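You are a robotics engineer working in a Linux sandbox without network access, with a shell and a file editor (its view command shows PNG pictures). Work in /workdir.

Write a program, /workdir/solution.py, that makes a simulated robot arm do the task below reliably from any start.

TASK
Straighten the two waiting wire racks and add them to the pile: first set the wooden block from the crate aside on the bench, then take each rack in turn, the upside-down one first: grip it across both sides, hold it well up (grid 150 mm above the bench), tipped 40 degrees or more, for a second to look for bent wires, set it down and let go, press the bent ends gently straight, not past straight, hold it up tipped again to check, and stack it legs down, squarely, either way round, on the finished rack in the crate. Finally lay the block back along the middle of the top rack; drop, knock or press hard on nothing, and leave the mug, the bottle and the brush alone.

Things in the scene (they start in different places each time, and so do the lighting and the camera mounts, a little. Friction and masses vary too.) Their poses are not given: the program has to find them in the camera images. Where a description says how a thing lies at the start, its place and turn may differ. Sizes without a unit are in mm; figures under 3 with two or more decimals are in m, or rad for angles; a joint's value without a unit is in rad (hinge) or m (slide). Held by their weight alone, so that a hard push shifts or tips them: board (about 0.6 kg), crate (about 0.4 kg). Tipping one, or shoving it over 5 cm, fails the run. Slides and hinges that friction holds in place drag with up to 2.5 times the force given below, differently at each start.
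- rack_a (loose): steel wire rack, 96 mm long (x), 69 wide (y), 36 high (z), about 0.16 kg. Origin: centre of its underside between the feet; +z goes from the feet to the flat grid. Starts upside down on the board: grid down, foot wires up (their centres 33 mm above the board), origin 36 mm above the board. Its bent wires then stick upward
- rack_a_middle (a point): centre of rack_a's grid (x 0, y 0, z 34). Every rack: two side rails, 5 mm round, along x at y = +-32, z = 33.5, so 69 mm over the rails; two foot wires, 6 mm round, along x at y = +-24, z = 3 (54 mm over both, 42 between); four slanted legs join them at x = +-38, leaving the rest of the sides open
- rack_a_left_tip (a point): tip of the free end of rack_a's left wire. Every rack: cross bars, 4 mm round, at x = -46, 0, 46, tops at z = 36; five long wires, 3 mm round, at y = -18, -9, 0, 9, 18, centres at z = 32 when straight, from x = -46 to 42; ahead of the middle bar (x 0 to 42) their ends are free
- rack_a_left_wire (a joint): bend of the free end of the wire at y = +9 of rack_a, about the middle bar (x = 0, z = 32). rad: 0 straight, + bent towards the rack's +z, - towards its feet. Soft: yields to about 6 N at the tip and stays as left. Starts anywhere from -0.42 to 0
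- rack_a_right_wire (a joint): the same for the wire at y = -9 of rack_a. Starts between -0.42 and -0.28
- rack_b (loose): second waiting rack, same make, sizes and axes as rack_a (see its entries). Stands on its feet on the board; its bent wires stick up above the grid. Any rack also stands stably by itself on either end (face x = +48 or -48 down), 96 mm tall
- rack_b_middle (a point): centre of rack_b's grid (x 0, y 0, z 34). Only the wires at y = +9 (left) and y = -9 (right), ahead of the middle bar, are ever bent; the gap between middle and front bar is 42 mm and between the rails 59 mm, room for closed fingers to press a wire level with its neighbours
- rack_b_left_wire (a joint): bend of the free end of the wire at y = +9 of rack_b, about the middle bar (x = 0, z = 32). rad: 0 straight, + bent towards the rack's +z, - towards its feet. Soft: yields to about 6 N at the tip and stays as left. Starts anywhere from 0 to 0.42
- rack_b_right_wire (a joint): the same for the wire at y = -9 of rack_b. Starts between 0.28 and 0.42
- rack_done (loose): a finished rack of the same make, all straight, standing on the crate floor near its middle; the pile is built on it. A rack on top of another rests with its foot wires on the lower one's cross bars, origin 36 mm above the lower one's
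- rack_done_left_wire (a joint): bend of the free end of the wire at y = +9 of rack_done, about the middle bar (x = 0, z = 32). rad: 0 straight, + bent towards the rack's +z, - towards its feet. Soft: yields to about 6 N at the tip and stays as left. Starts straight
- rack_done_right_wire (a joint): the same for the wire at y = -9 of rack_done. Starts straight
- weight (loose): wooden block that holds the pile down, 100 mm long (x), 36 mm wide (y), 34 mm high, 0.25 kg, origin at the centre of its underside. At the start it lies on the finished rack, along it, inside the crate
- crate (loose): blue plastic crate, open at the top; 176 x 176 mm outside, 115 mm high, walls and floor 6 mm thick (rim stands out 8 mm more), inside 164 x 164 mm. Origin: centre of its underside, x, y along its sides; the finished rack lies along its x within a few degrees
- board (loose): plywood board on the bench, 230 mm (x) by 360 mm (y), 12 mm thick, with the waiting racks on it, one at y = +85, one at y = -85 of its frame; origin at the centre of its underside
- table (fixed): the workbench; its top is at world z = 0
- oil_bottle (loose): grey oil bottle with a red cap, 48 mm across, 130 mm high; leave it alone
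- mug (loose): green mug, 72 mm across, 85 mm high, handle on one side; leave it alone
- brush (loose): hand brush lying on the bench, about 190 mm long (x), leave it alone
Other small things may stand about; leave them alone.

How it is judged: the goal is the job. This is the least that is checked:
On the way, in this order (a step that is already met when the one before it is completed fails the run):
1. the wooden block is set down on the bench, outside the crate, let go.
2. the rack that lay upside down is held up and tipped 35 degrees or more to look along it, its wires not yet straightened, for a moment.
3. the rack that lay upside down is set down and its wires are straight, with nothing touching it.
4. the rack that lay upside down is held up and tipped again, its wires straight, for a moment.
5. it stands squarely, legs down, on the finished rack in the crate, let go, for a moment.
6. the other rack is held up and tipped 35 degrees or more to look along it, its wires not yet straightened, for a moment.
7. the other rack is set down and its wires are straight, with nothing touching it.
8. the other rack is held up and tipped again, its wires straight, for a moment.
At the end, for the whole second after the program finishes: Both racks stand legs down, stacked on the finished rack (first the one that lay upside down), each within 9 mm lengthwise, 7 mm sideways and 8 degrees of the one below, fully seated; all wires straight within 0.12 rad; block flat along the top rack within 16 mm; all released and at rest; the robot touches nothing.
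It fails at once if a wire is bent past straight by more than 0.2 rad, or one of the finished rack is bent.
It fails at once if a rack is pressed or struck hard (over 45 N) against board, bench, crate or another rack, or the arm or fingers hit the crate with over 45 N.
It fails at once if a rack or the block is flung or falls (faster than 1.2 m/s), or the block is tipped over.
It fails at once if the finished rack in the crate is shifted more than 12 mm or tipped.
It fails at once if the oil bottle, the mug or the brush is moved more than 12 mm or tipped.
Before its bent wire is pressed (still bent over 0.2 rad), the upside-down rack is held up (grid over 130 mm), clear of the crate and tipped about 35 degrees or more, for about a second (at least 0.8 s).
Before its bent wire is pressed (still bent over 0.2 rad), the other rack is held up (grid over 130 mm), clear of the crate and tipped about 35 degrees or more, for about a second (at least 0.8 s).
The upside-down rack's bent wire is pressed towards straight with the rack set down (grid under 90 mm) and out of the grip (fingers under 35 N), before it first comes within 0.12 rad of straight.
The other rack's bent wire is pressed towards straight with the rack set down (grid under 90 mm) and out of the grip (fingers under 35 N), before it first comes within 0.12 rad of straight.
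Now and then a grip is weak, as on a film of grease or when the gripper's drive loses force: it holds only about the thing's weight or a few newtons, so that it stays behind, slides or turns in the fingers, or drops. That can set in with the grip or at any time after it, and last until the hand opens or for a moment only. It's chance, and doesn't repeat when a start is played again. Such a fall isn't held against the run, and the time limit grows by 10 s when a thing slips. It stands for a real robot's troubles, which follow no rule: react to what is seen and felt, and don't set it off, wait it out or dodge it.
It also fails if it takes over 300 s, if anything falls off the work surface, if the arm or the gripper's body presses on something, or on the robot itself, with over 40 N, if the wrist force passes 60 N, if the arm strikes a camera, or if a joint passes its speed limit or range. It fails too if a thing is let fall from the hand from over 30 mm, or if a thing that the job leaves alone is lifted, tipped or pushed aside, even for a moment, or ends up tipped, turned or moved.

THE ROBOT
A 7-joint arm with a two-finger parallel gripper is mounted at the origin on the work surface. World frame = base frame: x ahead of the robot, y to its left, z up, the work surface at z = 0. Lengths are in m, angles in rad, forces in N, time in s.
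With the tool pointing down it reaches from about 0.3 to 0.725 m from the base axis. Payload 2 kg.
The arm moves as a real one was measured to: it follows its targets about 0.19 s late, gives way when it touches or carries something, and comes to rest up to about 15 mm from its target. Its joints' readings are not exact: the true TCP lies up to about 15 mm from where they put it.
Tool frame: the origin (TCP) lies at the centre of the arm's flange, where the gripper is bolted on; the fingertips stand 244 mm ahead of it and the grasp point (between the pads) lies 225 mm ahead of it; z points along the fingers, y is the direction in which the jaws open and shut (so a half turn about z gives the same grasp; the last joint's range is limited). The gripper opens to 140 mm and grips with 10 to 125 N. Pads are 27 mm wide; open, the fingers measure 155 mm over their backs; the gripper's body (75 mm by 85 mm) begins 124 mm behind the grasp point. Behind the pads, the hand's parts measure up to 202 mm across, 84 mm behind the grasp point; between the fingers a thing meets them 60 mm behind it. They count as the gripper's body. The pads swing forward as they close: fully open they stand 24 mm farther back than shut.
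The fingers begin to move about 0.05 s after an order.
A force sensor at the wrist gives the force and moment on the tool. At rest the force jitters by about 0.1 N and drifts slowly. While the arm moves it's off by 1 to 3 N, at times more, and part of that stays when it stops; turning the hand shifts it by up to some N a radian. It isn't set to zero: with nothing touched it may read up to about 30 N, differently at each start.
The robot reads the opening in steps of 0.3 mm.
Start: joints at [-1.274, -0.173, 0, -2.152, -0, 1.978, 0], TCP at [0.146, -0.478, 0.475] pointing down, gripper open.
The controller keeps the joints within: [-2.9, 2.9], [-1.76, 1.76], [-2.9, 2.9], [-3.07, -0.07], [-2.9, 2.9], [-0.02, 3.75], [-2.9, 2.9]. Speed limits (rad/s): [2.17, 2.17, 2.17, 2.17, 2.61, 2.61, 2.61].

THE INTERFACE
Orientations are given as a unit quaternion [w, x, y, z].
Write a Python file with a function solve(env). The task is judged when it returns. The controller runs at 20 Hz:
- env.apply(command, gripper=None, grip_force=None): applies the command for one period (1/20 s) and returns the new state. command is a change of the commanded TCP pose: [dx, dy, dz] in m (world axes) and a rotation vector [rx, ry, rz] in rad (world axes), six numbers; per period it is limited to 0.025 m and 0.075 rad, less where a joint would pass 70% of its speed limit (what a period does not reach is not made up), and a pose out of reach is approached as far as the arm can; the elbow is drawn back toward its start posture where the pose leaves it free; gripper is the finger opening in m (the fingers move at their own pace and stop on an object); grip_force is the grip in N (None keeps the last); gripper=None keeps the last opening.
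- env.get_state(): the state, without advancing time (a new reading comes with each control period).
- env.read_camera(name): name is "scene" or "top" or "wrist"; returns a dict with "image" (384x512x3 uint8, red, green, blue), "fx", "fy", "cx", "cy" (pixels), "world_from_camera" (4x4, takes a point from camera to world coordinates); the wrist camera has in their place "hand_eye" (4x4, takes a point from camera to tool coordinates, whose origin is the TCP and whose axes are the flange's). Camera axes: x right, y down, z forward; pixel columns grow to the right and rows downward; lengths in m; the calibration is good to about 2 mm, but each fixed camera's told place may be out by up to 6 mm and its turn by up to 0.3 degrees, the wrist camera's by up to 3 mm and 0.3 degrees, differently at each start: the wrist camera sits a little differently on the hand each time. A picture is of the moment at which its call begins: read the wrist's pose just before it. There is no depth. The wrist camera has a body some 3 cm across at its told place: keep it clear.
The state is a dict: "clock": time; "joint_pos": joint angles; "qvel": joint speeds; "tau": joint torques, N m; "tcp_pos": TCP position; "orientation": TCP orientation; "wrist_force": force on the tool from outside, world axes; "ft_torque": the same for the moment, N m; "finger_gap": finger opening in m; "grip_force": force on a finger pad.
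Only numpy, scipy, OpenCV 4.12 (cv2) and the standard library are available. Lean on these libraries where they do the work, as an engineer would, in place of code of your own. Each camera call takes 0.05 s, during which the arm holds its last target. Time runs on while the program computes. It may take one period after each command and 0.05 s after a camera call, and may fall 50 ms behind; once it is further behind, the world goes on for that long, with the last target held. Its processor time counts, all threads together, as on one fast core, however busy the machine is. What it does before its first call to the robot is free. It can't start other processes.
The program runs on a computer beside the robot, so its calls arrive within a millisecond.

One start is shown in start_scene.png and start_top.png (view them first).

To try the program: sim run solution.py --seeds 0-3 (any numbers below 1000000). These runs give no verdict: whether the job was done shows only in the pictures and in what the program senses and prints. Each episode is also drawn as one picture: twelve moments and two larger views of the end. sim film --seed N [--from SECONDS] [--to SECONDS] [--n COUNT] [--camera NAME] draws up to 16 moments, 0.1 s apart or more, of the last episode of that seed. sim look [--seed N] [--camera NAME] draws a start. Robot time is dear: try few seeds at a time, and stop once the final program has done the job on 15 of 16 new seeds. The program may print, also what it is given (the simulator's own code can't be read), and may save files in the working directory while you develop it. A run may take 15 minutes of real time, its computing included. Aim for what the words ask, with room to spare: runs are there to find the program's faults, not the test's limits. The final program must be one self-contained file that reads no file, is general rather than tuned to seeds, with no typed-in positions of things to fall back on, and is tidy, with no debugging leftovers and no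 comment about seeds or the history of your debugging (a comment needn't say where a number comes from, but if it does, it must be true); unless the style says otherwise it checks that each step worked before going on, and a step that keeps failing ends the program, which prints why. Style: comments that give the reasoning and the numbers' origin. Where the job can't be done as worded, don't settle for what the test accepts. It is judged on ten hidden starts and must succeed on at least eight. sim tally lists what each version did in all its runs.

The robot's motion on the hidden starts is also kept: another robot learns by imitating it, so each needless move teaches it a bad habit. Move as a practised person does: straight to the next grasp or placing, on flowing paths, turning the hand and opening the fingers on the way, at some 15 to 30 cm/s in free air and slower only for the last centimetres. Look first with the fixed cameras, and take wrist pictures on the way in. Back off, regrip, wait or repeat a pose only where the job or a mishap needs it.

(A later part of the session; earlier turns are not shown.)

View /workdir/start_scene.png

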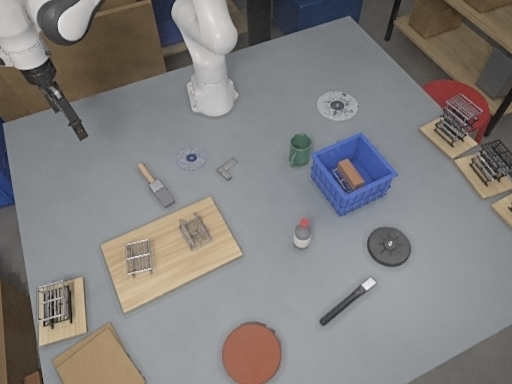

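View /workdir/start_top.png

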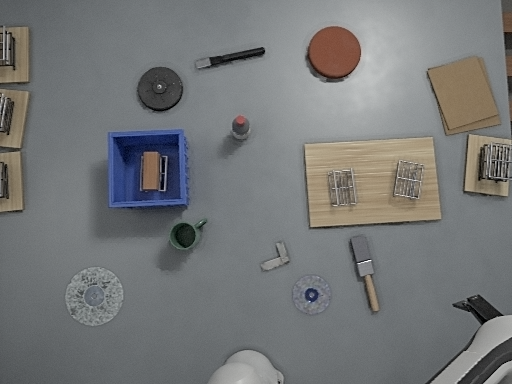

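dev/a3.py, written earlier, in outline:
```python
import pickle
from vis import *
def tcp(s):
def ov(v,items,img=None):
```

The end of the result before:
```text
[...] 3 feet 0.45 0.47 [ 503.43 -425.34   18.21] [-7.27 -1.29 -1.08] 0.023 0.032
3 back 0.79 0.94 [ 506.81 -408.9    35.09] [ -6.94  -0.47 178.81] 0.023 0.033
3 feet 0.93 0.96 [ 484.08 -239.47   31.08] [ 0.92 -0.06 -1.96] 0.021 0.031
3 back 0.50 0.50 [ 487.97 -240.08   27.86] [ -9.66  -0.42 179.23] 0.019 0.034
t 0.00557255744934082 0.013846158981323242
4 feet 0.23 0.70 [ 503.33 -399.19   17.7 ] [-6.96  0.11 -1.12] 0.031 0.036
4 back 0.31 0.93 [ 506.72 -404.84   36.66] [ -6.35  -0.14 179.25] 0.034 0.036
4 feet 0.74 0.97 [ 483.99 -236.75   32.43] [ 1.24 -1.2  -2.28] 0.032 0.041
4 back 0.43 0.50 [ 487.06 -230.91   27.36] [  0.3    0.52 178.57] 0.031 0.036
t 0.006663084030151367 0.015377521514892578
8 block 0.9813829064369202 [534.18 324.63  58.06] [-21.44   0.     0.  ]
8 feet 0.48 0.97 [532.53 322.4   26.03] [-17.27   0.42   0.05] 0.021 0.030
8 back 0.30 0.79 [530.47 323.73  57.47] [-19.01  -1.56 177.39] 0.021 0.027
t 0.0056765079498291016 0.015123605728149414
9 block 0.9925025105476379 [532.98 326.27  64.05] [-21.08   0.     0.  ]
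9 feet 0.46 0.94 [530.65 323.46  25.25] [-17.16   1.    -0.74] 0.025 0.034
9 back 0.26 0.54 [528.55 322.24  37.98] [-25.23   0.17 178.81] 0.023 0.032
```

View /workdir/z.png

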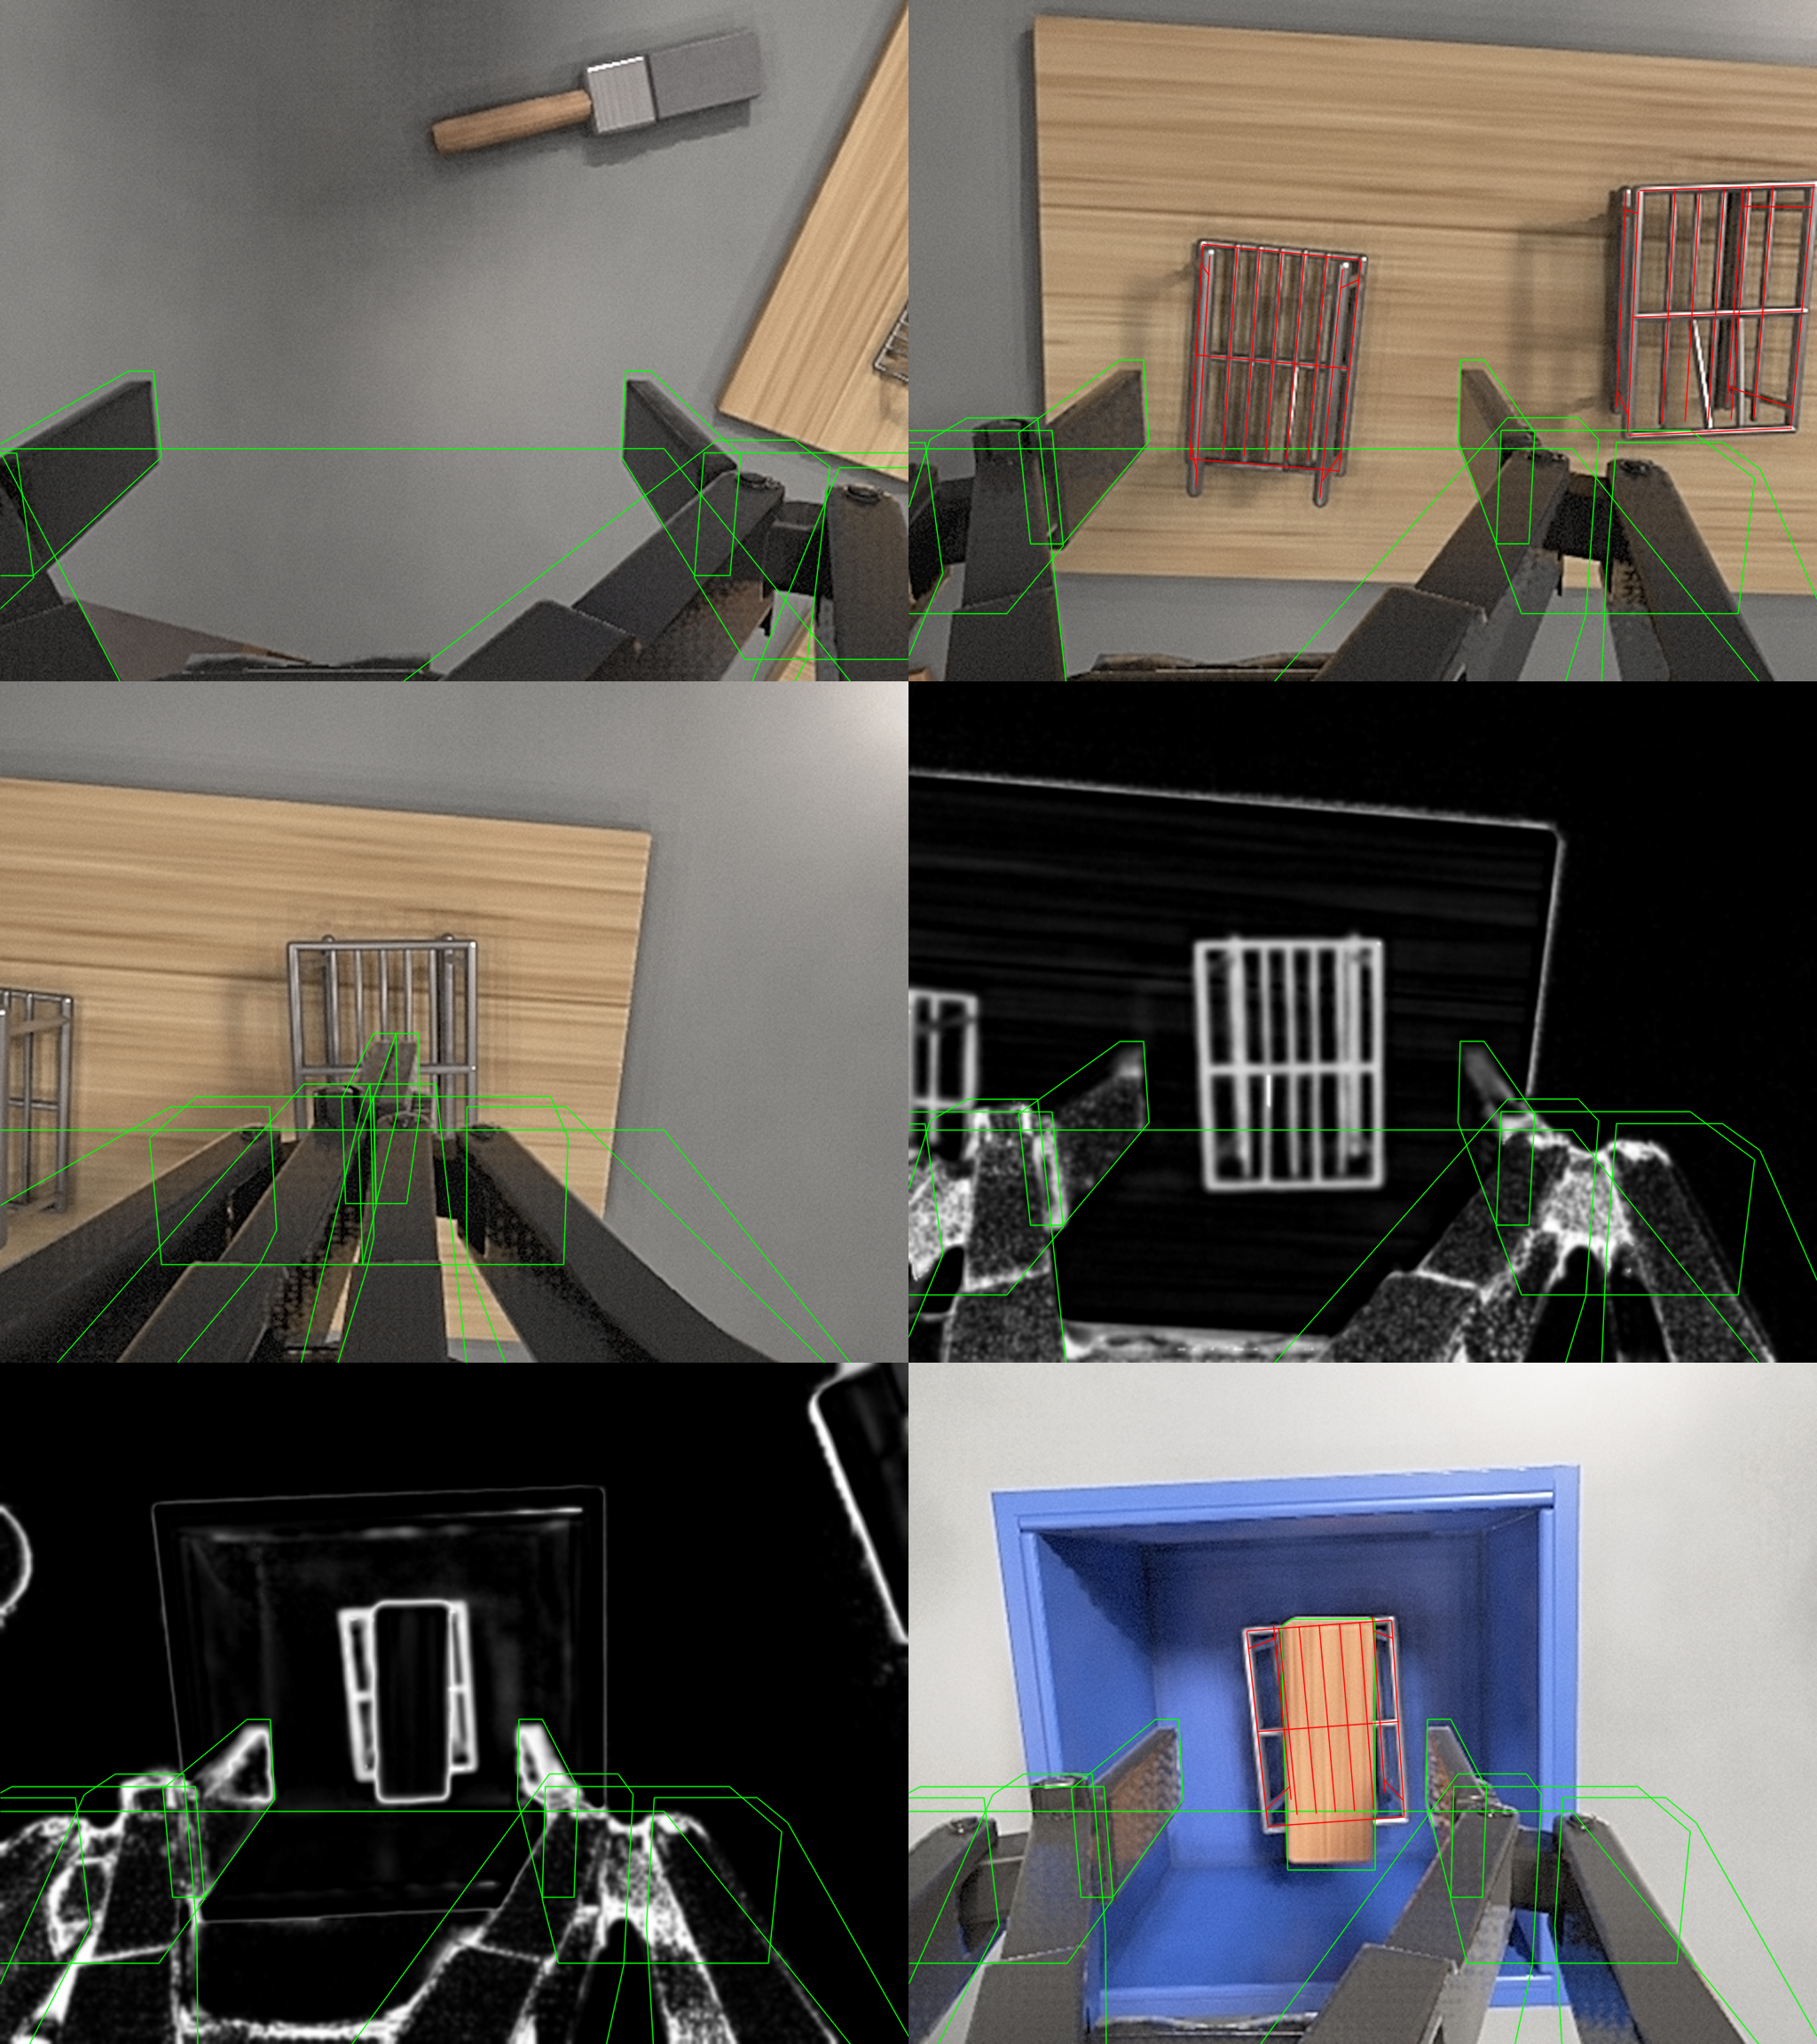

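```bash
cd /workdir; cat > dev/a4.py <<'E'
from a3 import *
from scipy.optimize import least_squares
S,P,_=pickle.load(open('data/run_7282.pkl','rb'))
W=[(s,r) for n,s,r in P if n=='wrist']
d=pickle.load(open('data/start_1_1145.pkl','rb'))
out=[]
for s,r in [W[0],(d['state'],d['wrist']),W[1],W[4],W[8],W[5]]:
    gap=s['finger_gap'];v=View(r,r['hand_eye'])
    near=v.render(Shape(solids=pads(gap,18)),np.eye(4),v.whole,.5)>.3
    near=cv2.dilate(near.astype(np.uint8),disc(21))>0
    g=blur(v.grey,.7);hi=cv2.dilate(g,np.ones((9,9)));lo=cv2.erode(g,np.ones((9,9)))
    bright=blur(cv2.dilate(g,np.ones((41,41))),5)
    E=blur(1-ramp(g/bright,.62,.78),1.1)
    def sh(x):
        g=gap/2/MM;tip=fingertip(gap)/MM
        return Shape(solids=[box((-x[3],x[3]),(s*g,s*(g+x[4])),(tip-60,tip)) for s in (1,-1)])
    f=lambda x:(v.render(sh(x),frame(x[:3]*MM),v.whole)-E)[near]
    jac=lambda x:np.stack([(f(x+d)-f(x-d))/.6 for d in np.eye(5)*.3],1)
    q=least_squares(f,np.array([0,0,0,13.5,7.5]),jac);print(gap,q.x,np.std(q.fun))
    out.append(ov(v,[(sh(q.x),frame(q.x[:3]*MM))])[380:600,:900]);out.append(ov(v,[],E*near)[380:600,:900])
cv2.imwrite('z.png',np.vstack([np.hstack(out[i:i+2]) for i in range(0,12,2)]))
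E
python3 dev/a4.py
```

View /workdir/z.png

```text
0.139988 [ 1.78 -0.03 -2.5  12.8   6.25] 0.029521886
0.139988 [ 1.23  2.3  -2.51 12.56  5.88] 0.03512761
0.099856 [ 1.08 -0.05 -4.34 13.18  6.58] 0.18378417
0.099856 [ 1.07 -0.12 -3.87 12.52  6.33] 0.0471133
0.07994799999999999 [ 1.44  7.14  4.26 19.75 20.17] 0.25570965
0.0 [10.01  1.93  3.14 28.7   8.44] 0.35376304
```

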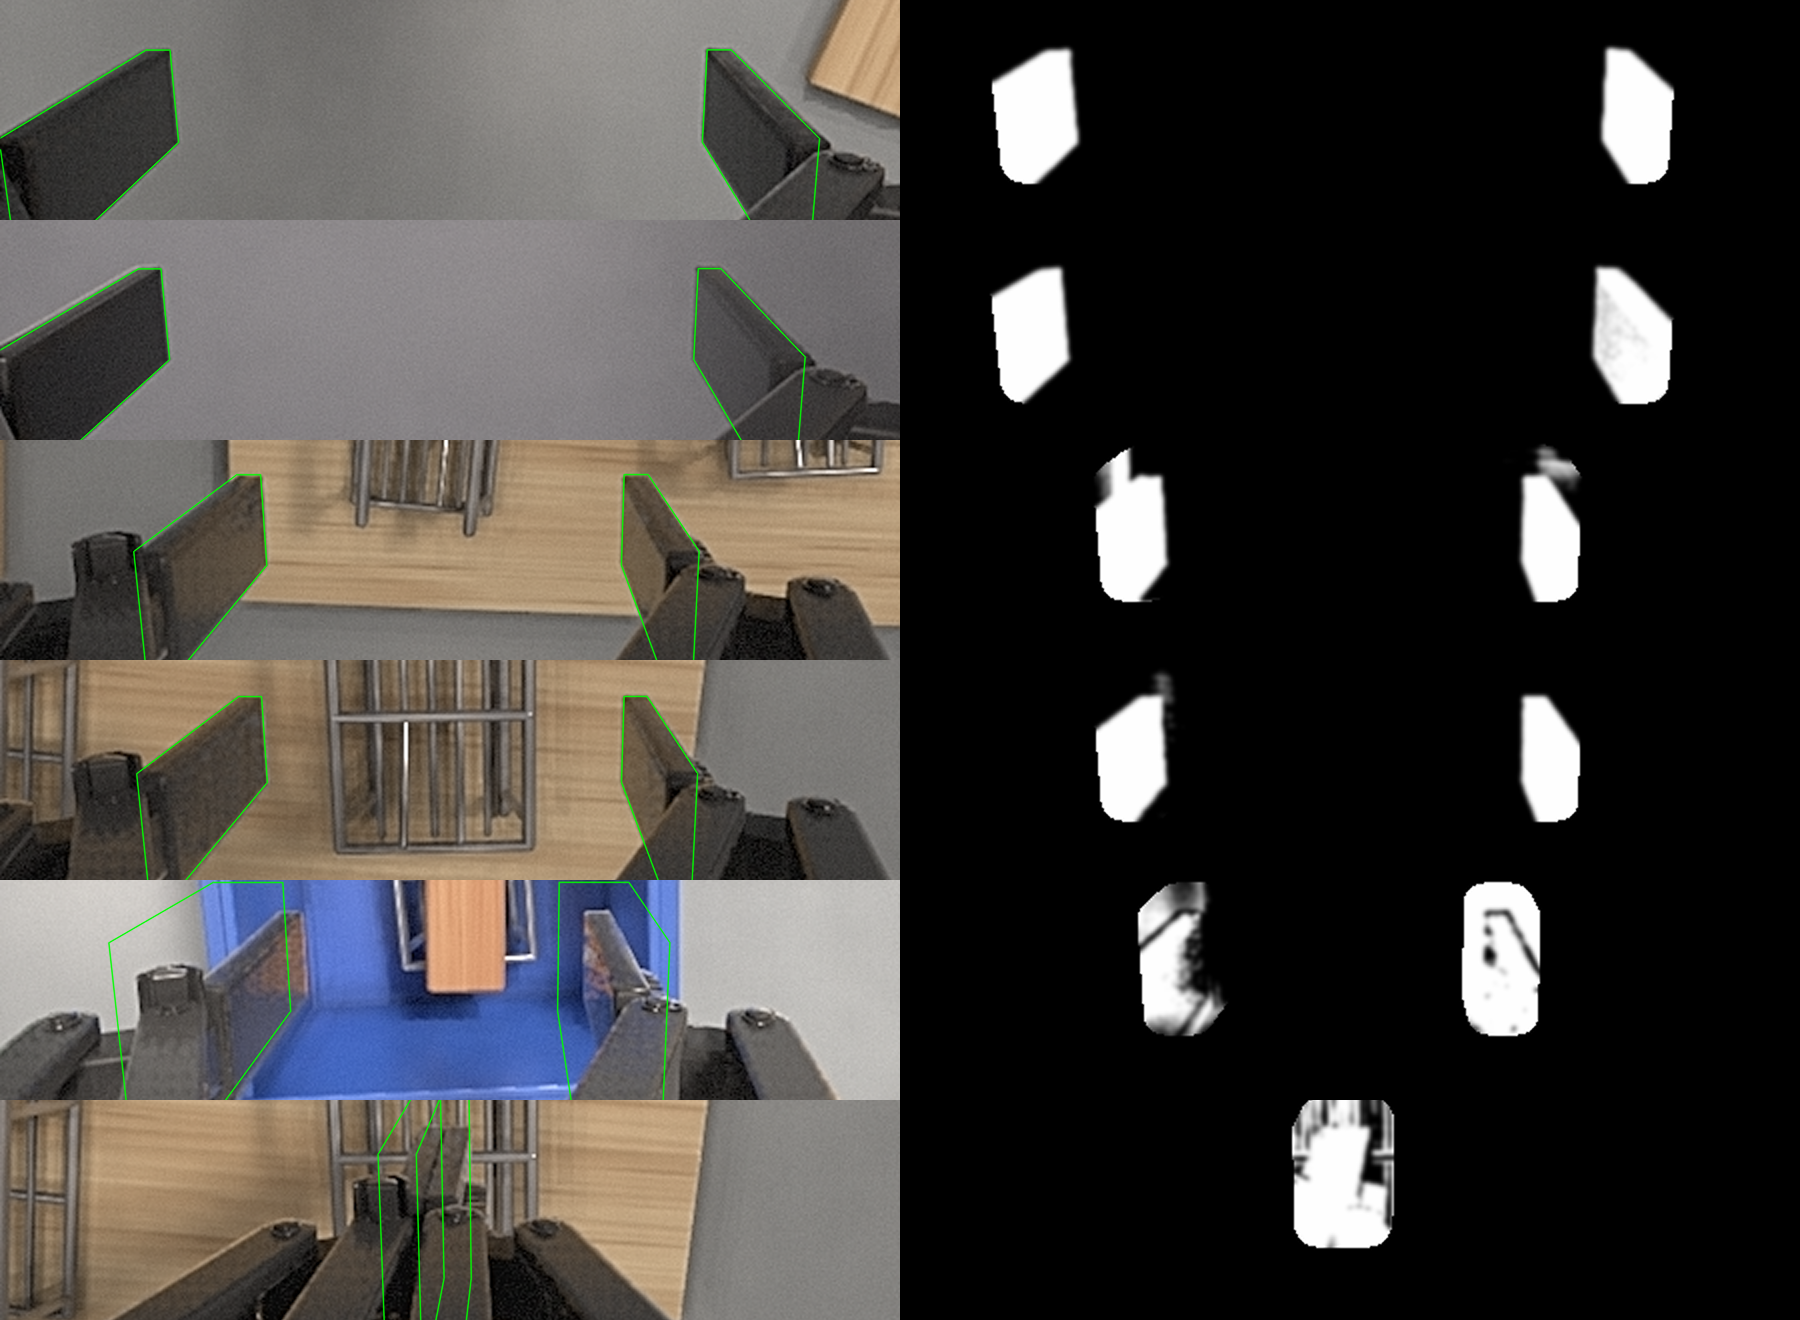

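```bash
cd /workdir; mkdir -p looks; for s in $(seq 4 19); do cp pics/look_$((s+2)).png looks/top_$s.png; done
for s in $(seq 20 43); do f=$(sim look --seed $s --camera top | cut -d' ' -f2); mv $f looks/top_$s.png; done
for s in $(seq 4 35); do f=$(sim look --seed $s --camera wrist | cut -d' ' -f2); mv $f looks/wrist_$s.png; done
cat > dev/a5.py <<'E'
from a3 import *
d=pickle.load(open('data/start_1_1145.pkl','rb'))
out=[];X=[]
for seed in range(4,36):
    r=dict(d['wrist']);r['image']=cv2.imread('looks/wrist_%d.png'%seed)[:,:,::-1]
    gap=.14;v=View(r,r['hand_eye'])
    near=v.render(Shape(solids=pads(gap,12)),np.eye(4),v.whole,.5)>.3
    v.valid*=cv2.dilate(near.astype(np.uint8),disc(25))
    g=blur(v.grey,.7)
    bright=blur(cv2.morphologyEx(blur(v.grey,2),cv2.MORPH_CLOSE,np.ones((71,71))),3)
    E=blur(1-ramp(g/bright,.68,.88),1.1)
    sh=Shape(solids=[p-[0,0,.22] for p in pads(gap,30)])
    sc,p=v.refine(E,sh,frame([0,0,.22]),[.004,.004,.004,0,0,0]);x=(p[:3,3]-[0,0,.22])*1e3;X.append(x);print(seed,'%.3f'%sc,x)
    out.append(cv2.resize(np.hstack([ov(v,[(sh,p)])[400:580,80:800],ov(v,[],E*v.valid)[400:580,80:800]]),None,fx=.65,fy=.65))
print(np.mean(X,0),np.std(X,0))
cv2.imwrite('z.png',np.vstack([np.hstack(out[i:i+2]) for i in range(0,32,2)]))
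E
python3 dev/a5.py
```

View /workdir/z.png

```text
4 0.936 [-0.2   0.06 -0.59]
5 0.963 [-1.66  0.02 -0.79]
6 0.974 [ 1.16 -0.32 -4.15]
7 0.916 [ 0.42  1.17 -2.91]
8 0.969 [ 0.9   1.15 -2.92]
9 0.979 [ 0.43 -0.51 -2.4 ]
10 0.938 [ 2.15  1.89 -2.15]
11 0.979 [ 2.86 -0.75 -0.73]
12 0.981 [-0.43  1.04 -3.58]
13 0.977 [ 0.79 -0.91 -2.47]
14 0.985 [ 1.69  0.29 -2.39]
15 0.941 [ 0.34  3.02 -5.67]
16 0.980 [ 2.12  0.94 -3.02]
17 0.977 [-1.22  1.11 -3.89]
18 0.973 [ 2.35  0.1  -3.83]
19 0.952 [ 0.82  1.89 -2.8 ]
20 0.985 [ 0.44  0.54 -2.82]
21 0.980 [-0.4   0.43 -2.33]
22 0.979 [ 1.63  0.2  -0.91]
23 0.985 [ 1.34  0.51 -3.99]
24 0.918 [-1.59  2.3  -3.62]
25 0.951 [ 1.59  2.37 -4.08]
26 0.969 [ 2.96  1.22 -2.8 ]
27 0.981 [ 0.15 -1.14 -0.36]
28 0.948 [-1.39  1.6  -2.6 ]
29 0.981 [ 2.54  0.49 -2.92]
30 0.976 [ 1.85  0.66 -1.14]
31 0.974 [-1.   -1.8  -1.61]
32 0.971 [ 0.39  1.17 -3.47]
33 0.952 [-2.33  0.49 -1.49]
34 0.971 [ 2.25  1.45 -2.69]
35 0.956 [ 2.18 -0.14 -0.24]
[ 0.72  0.64 -2.54] [1.42 1.05 1.27]
```

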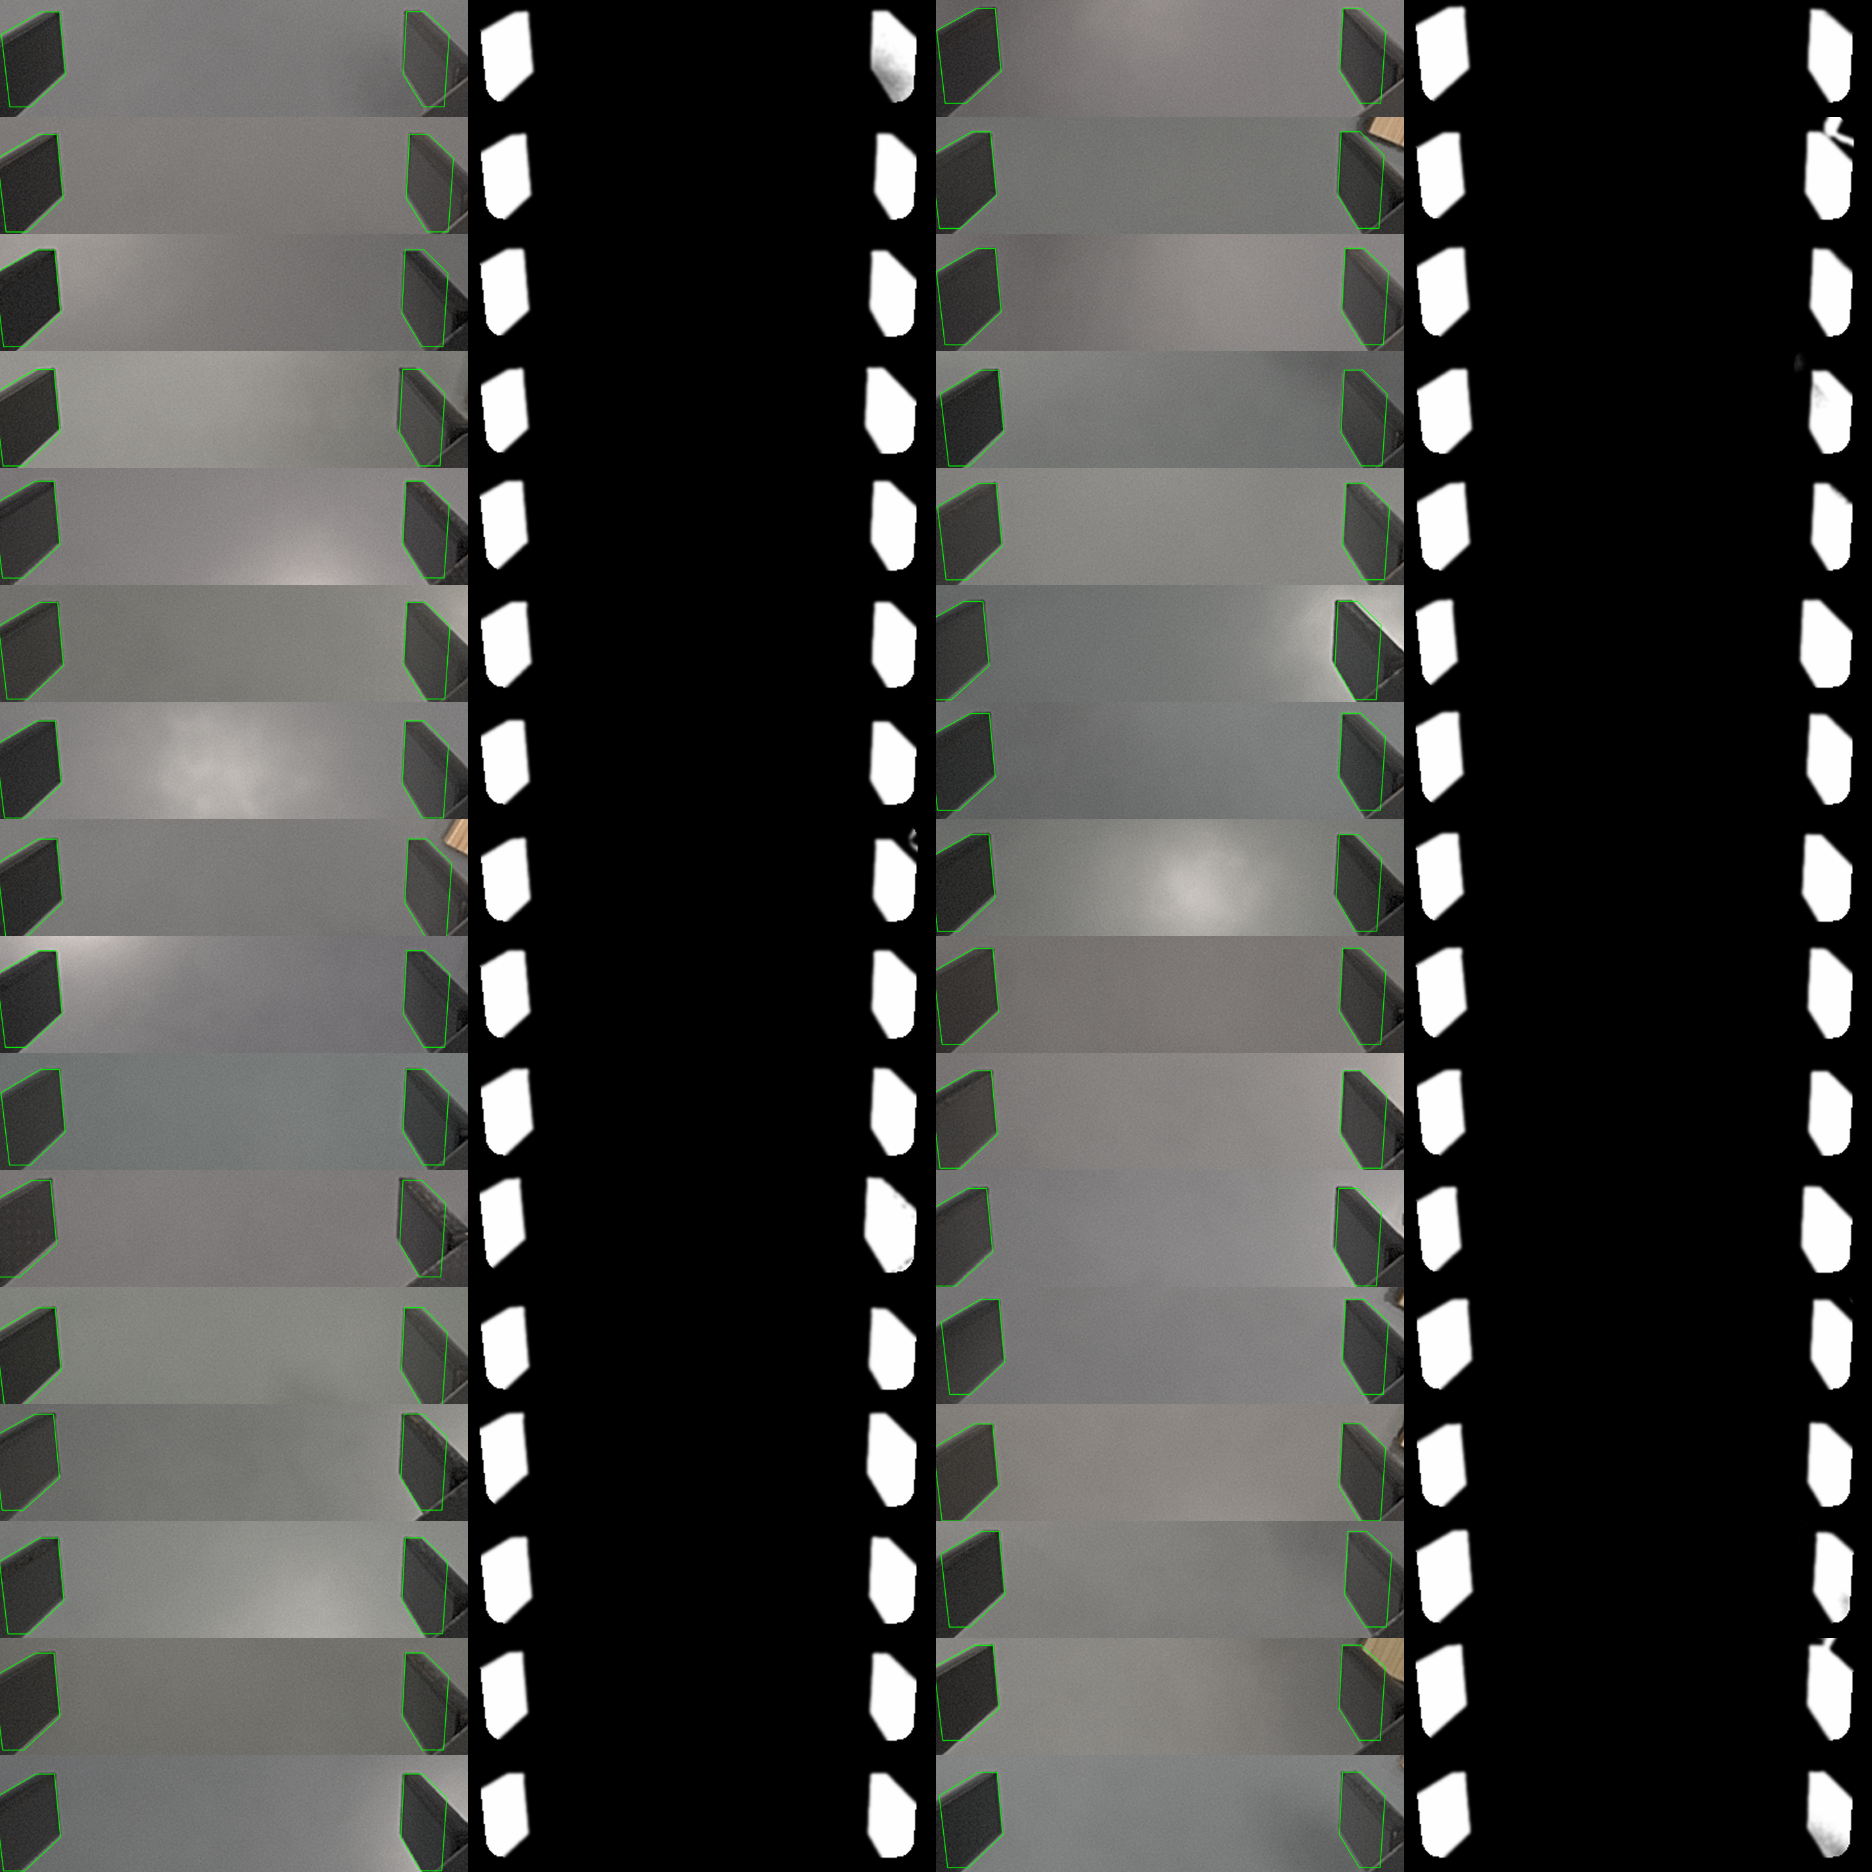

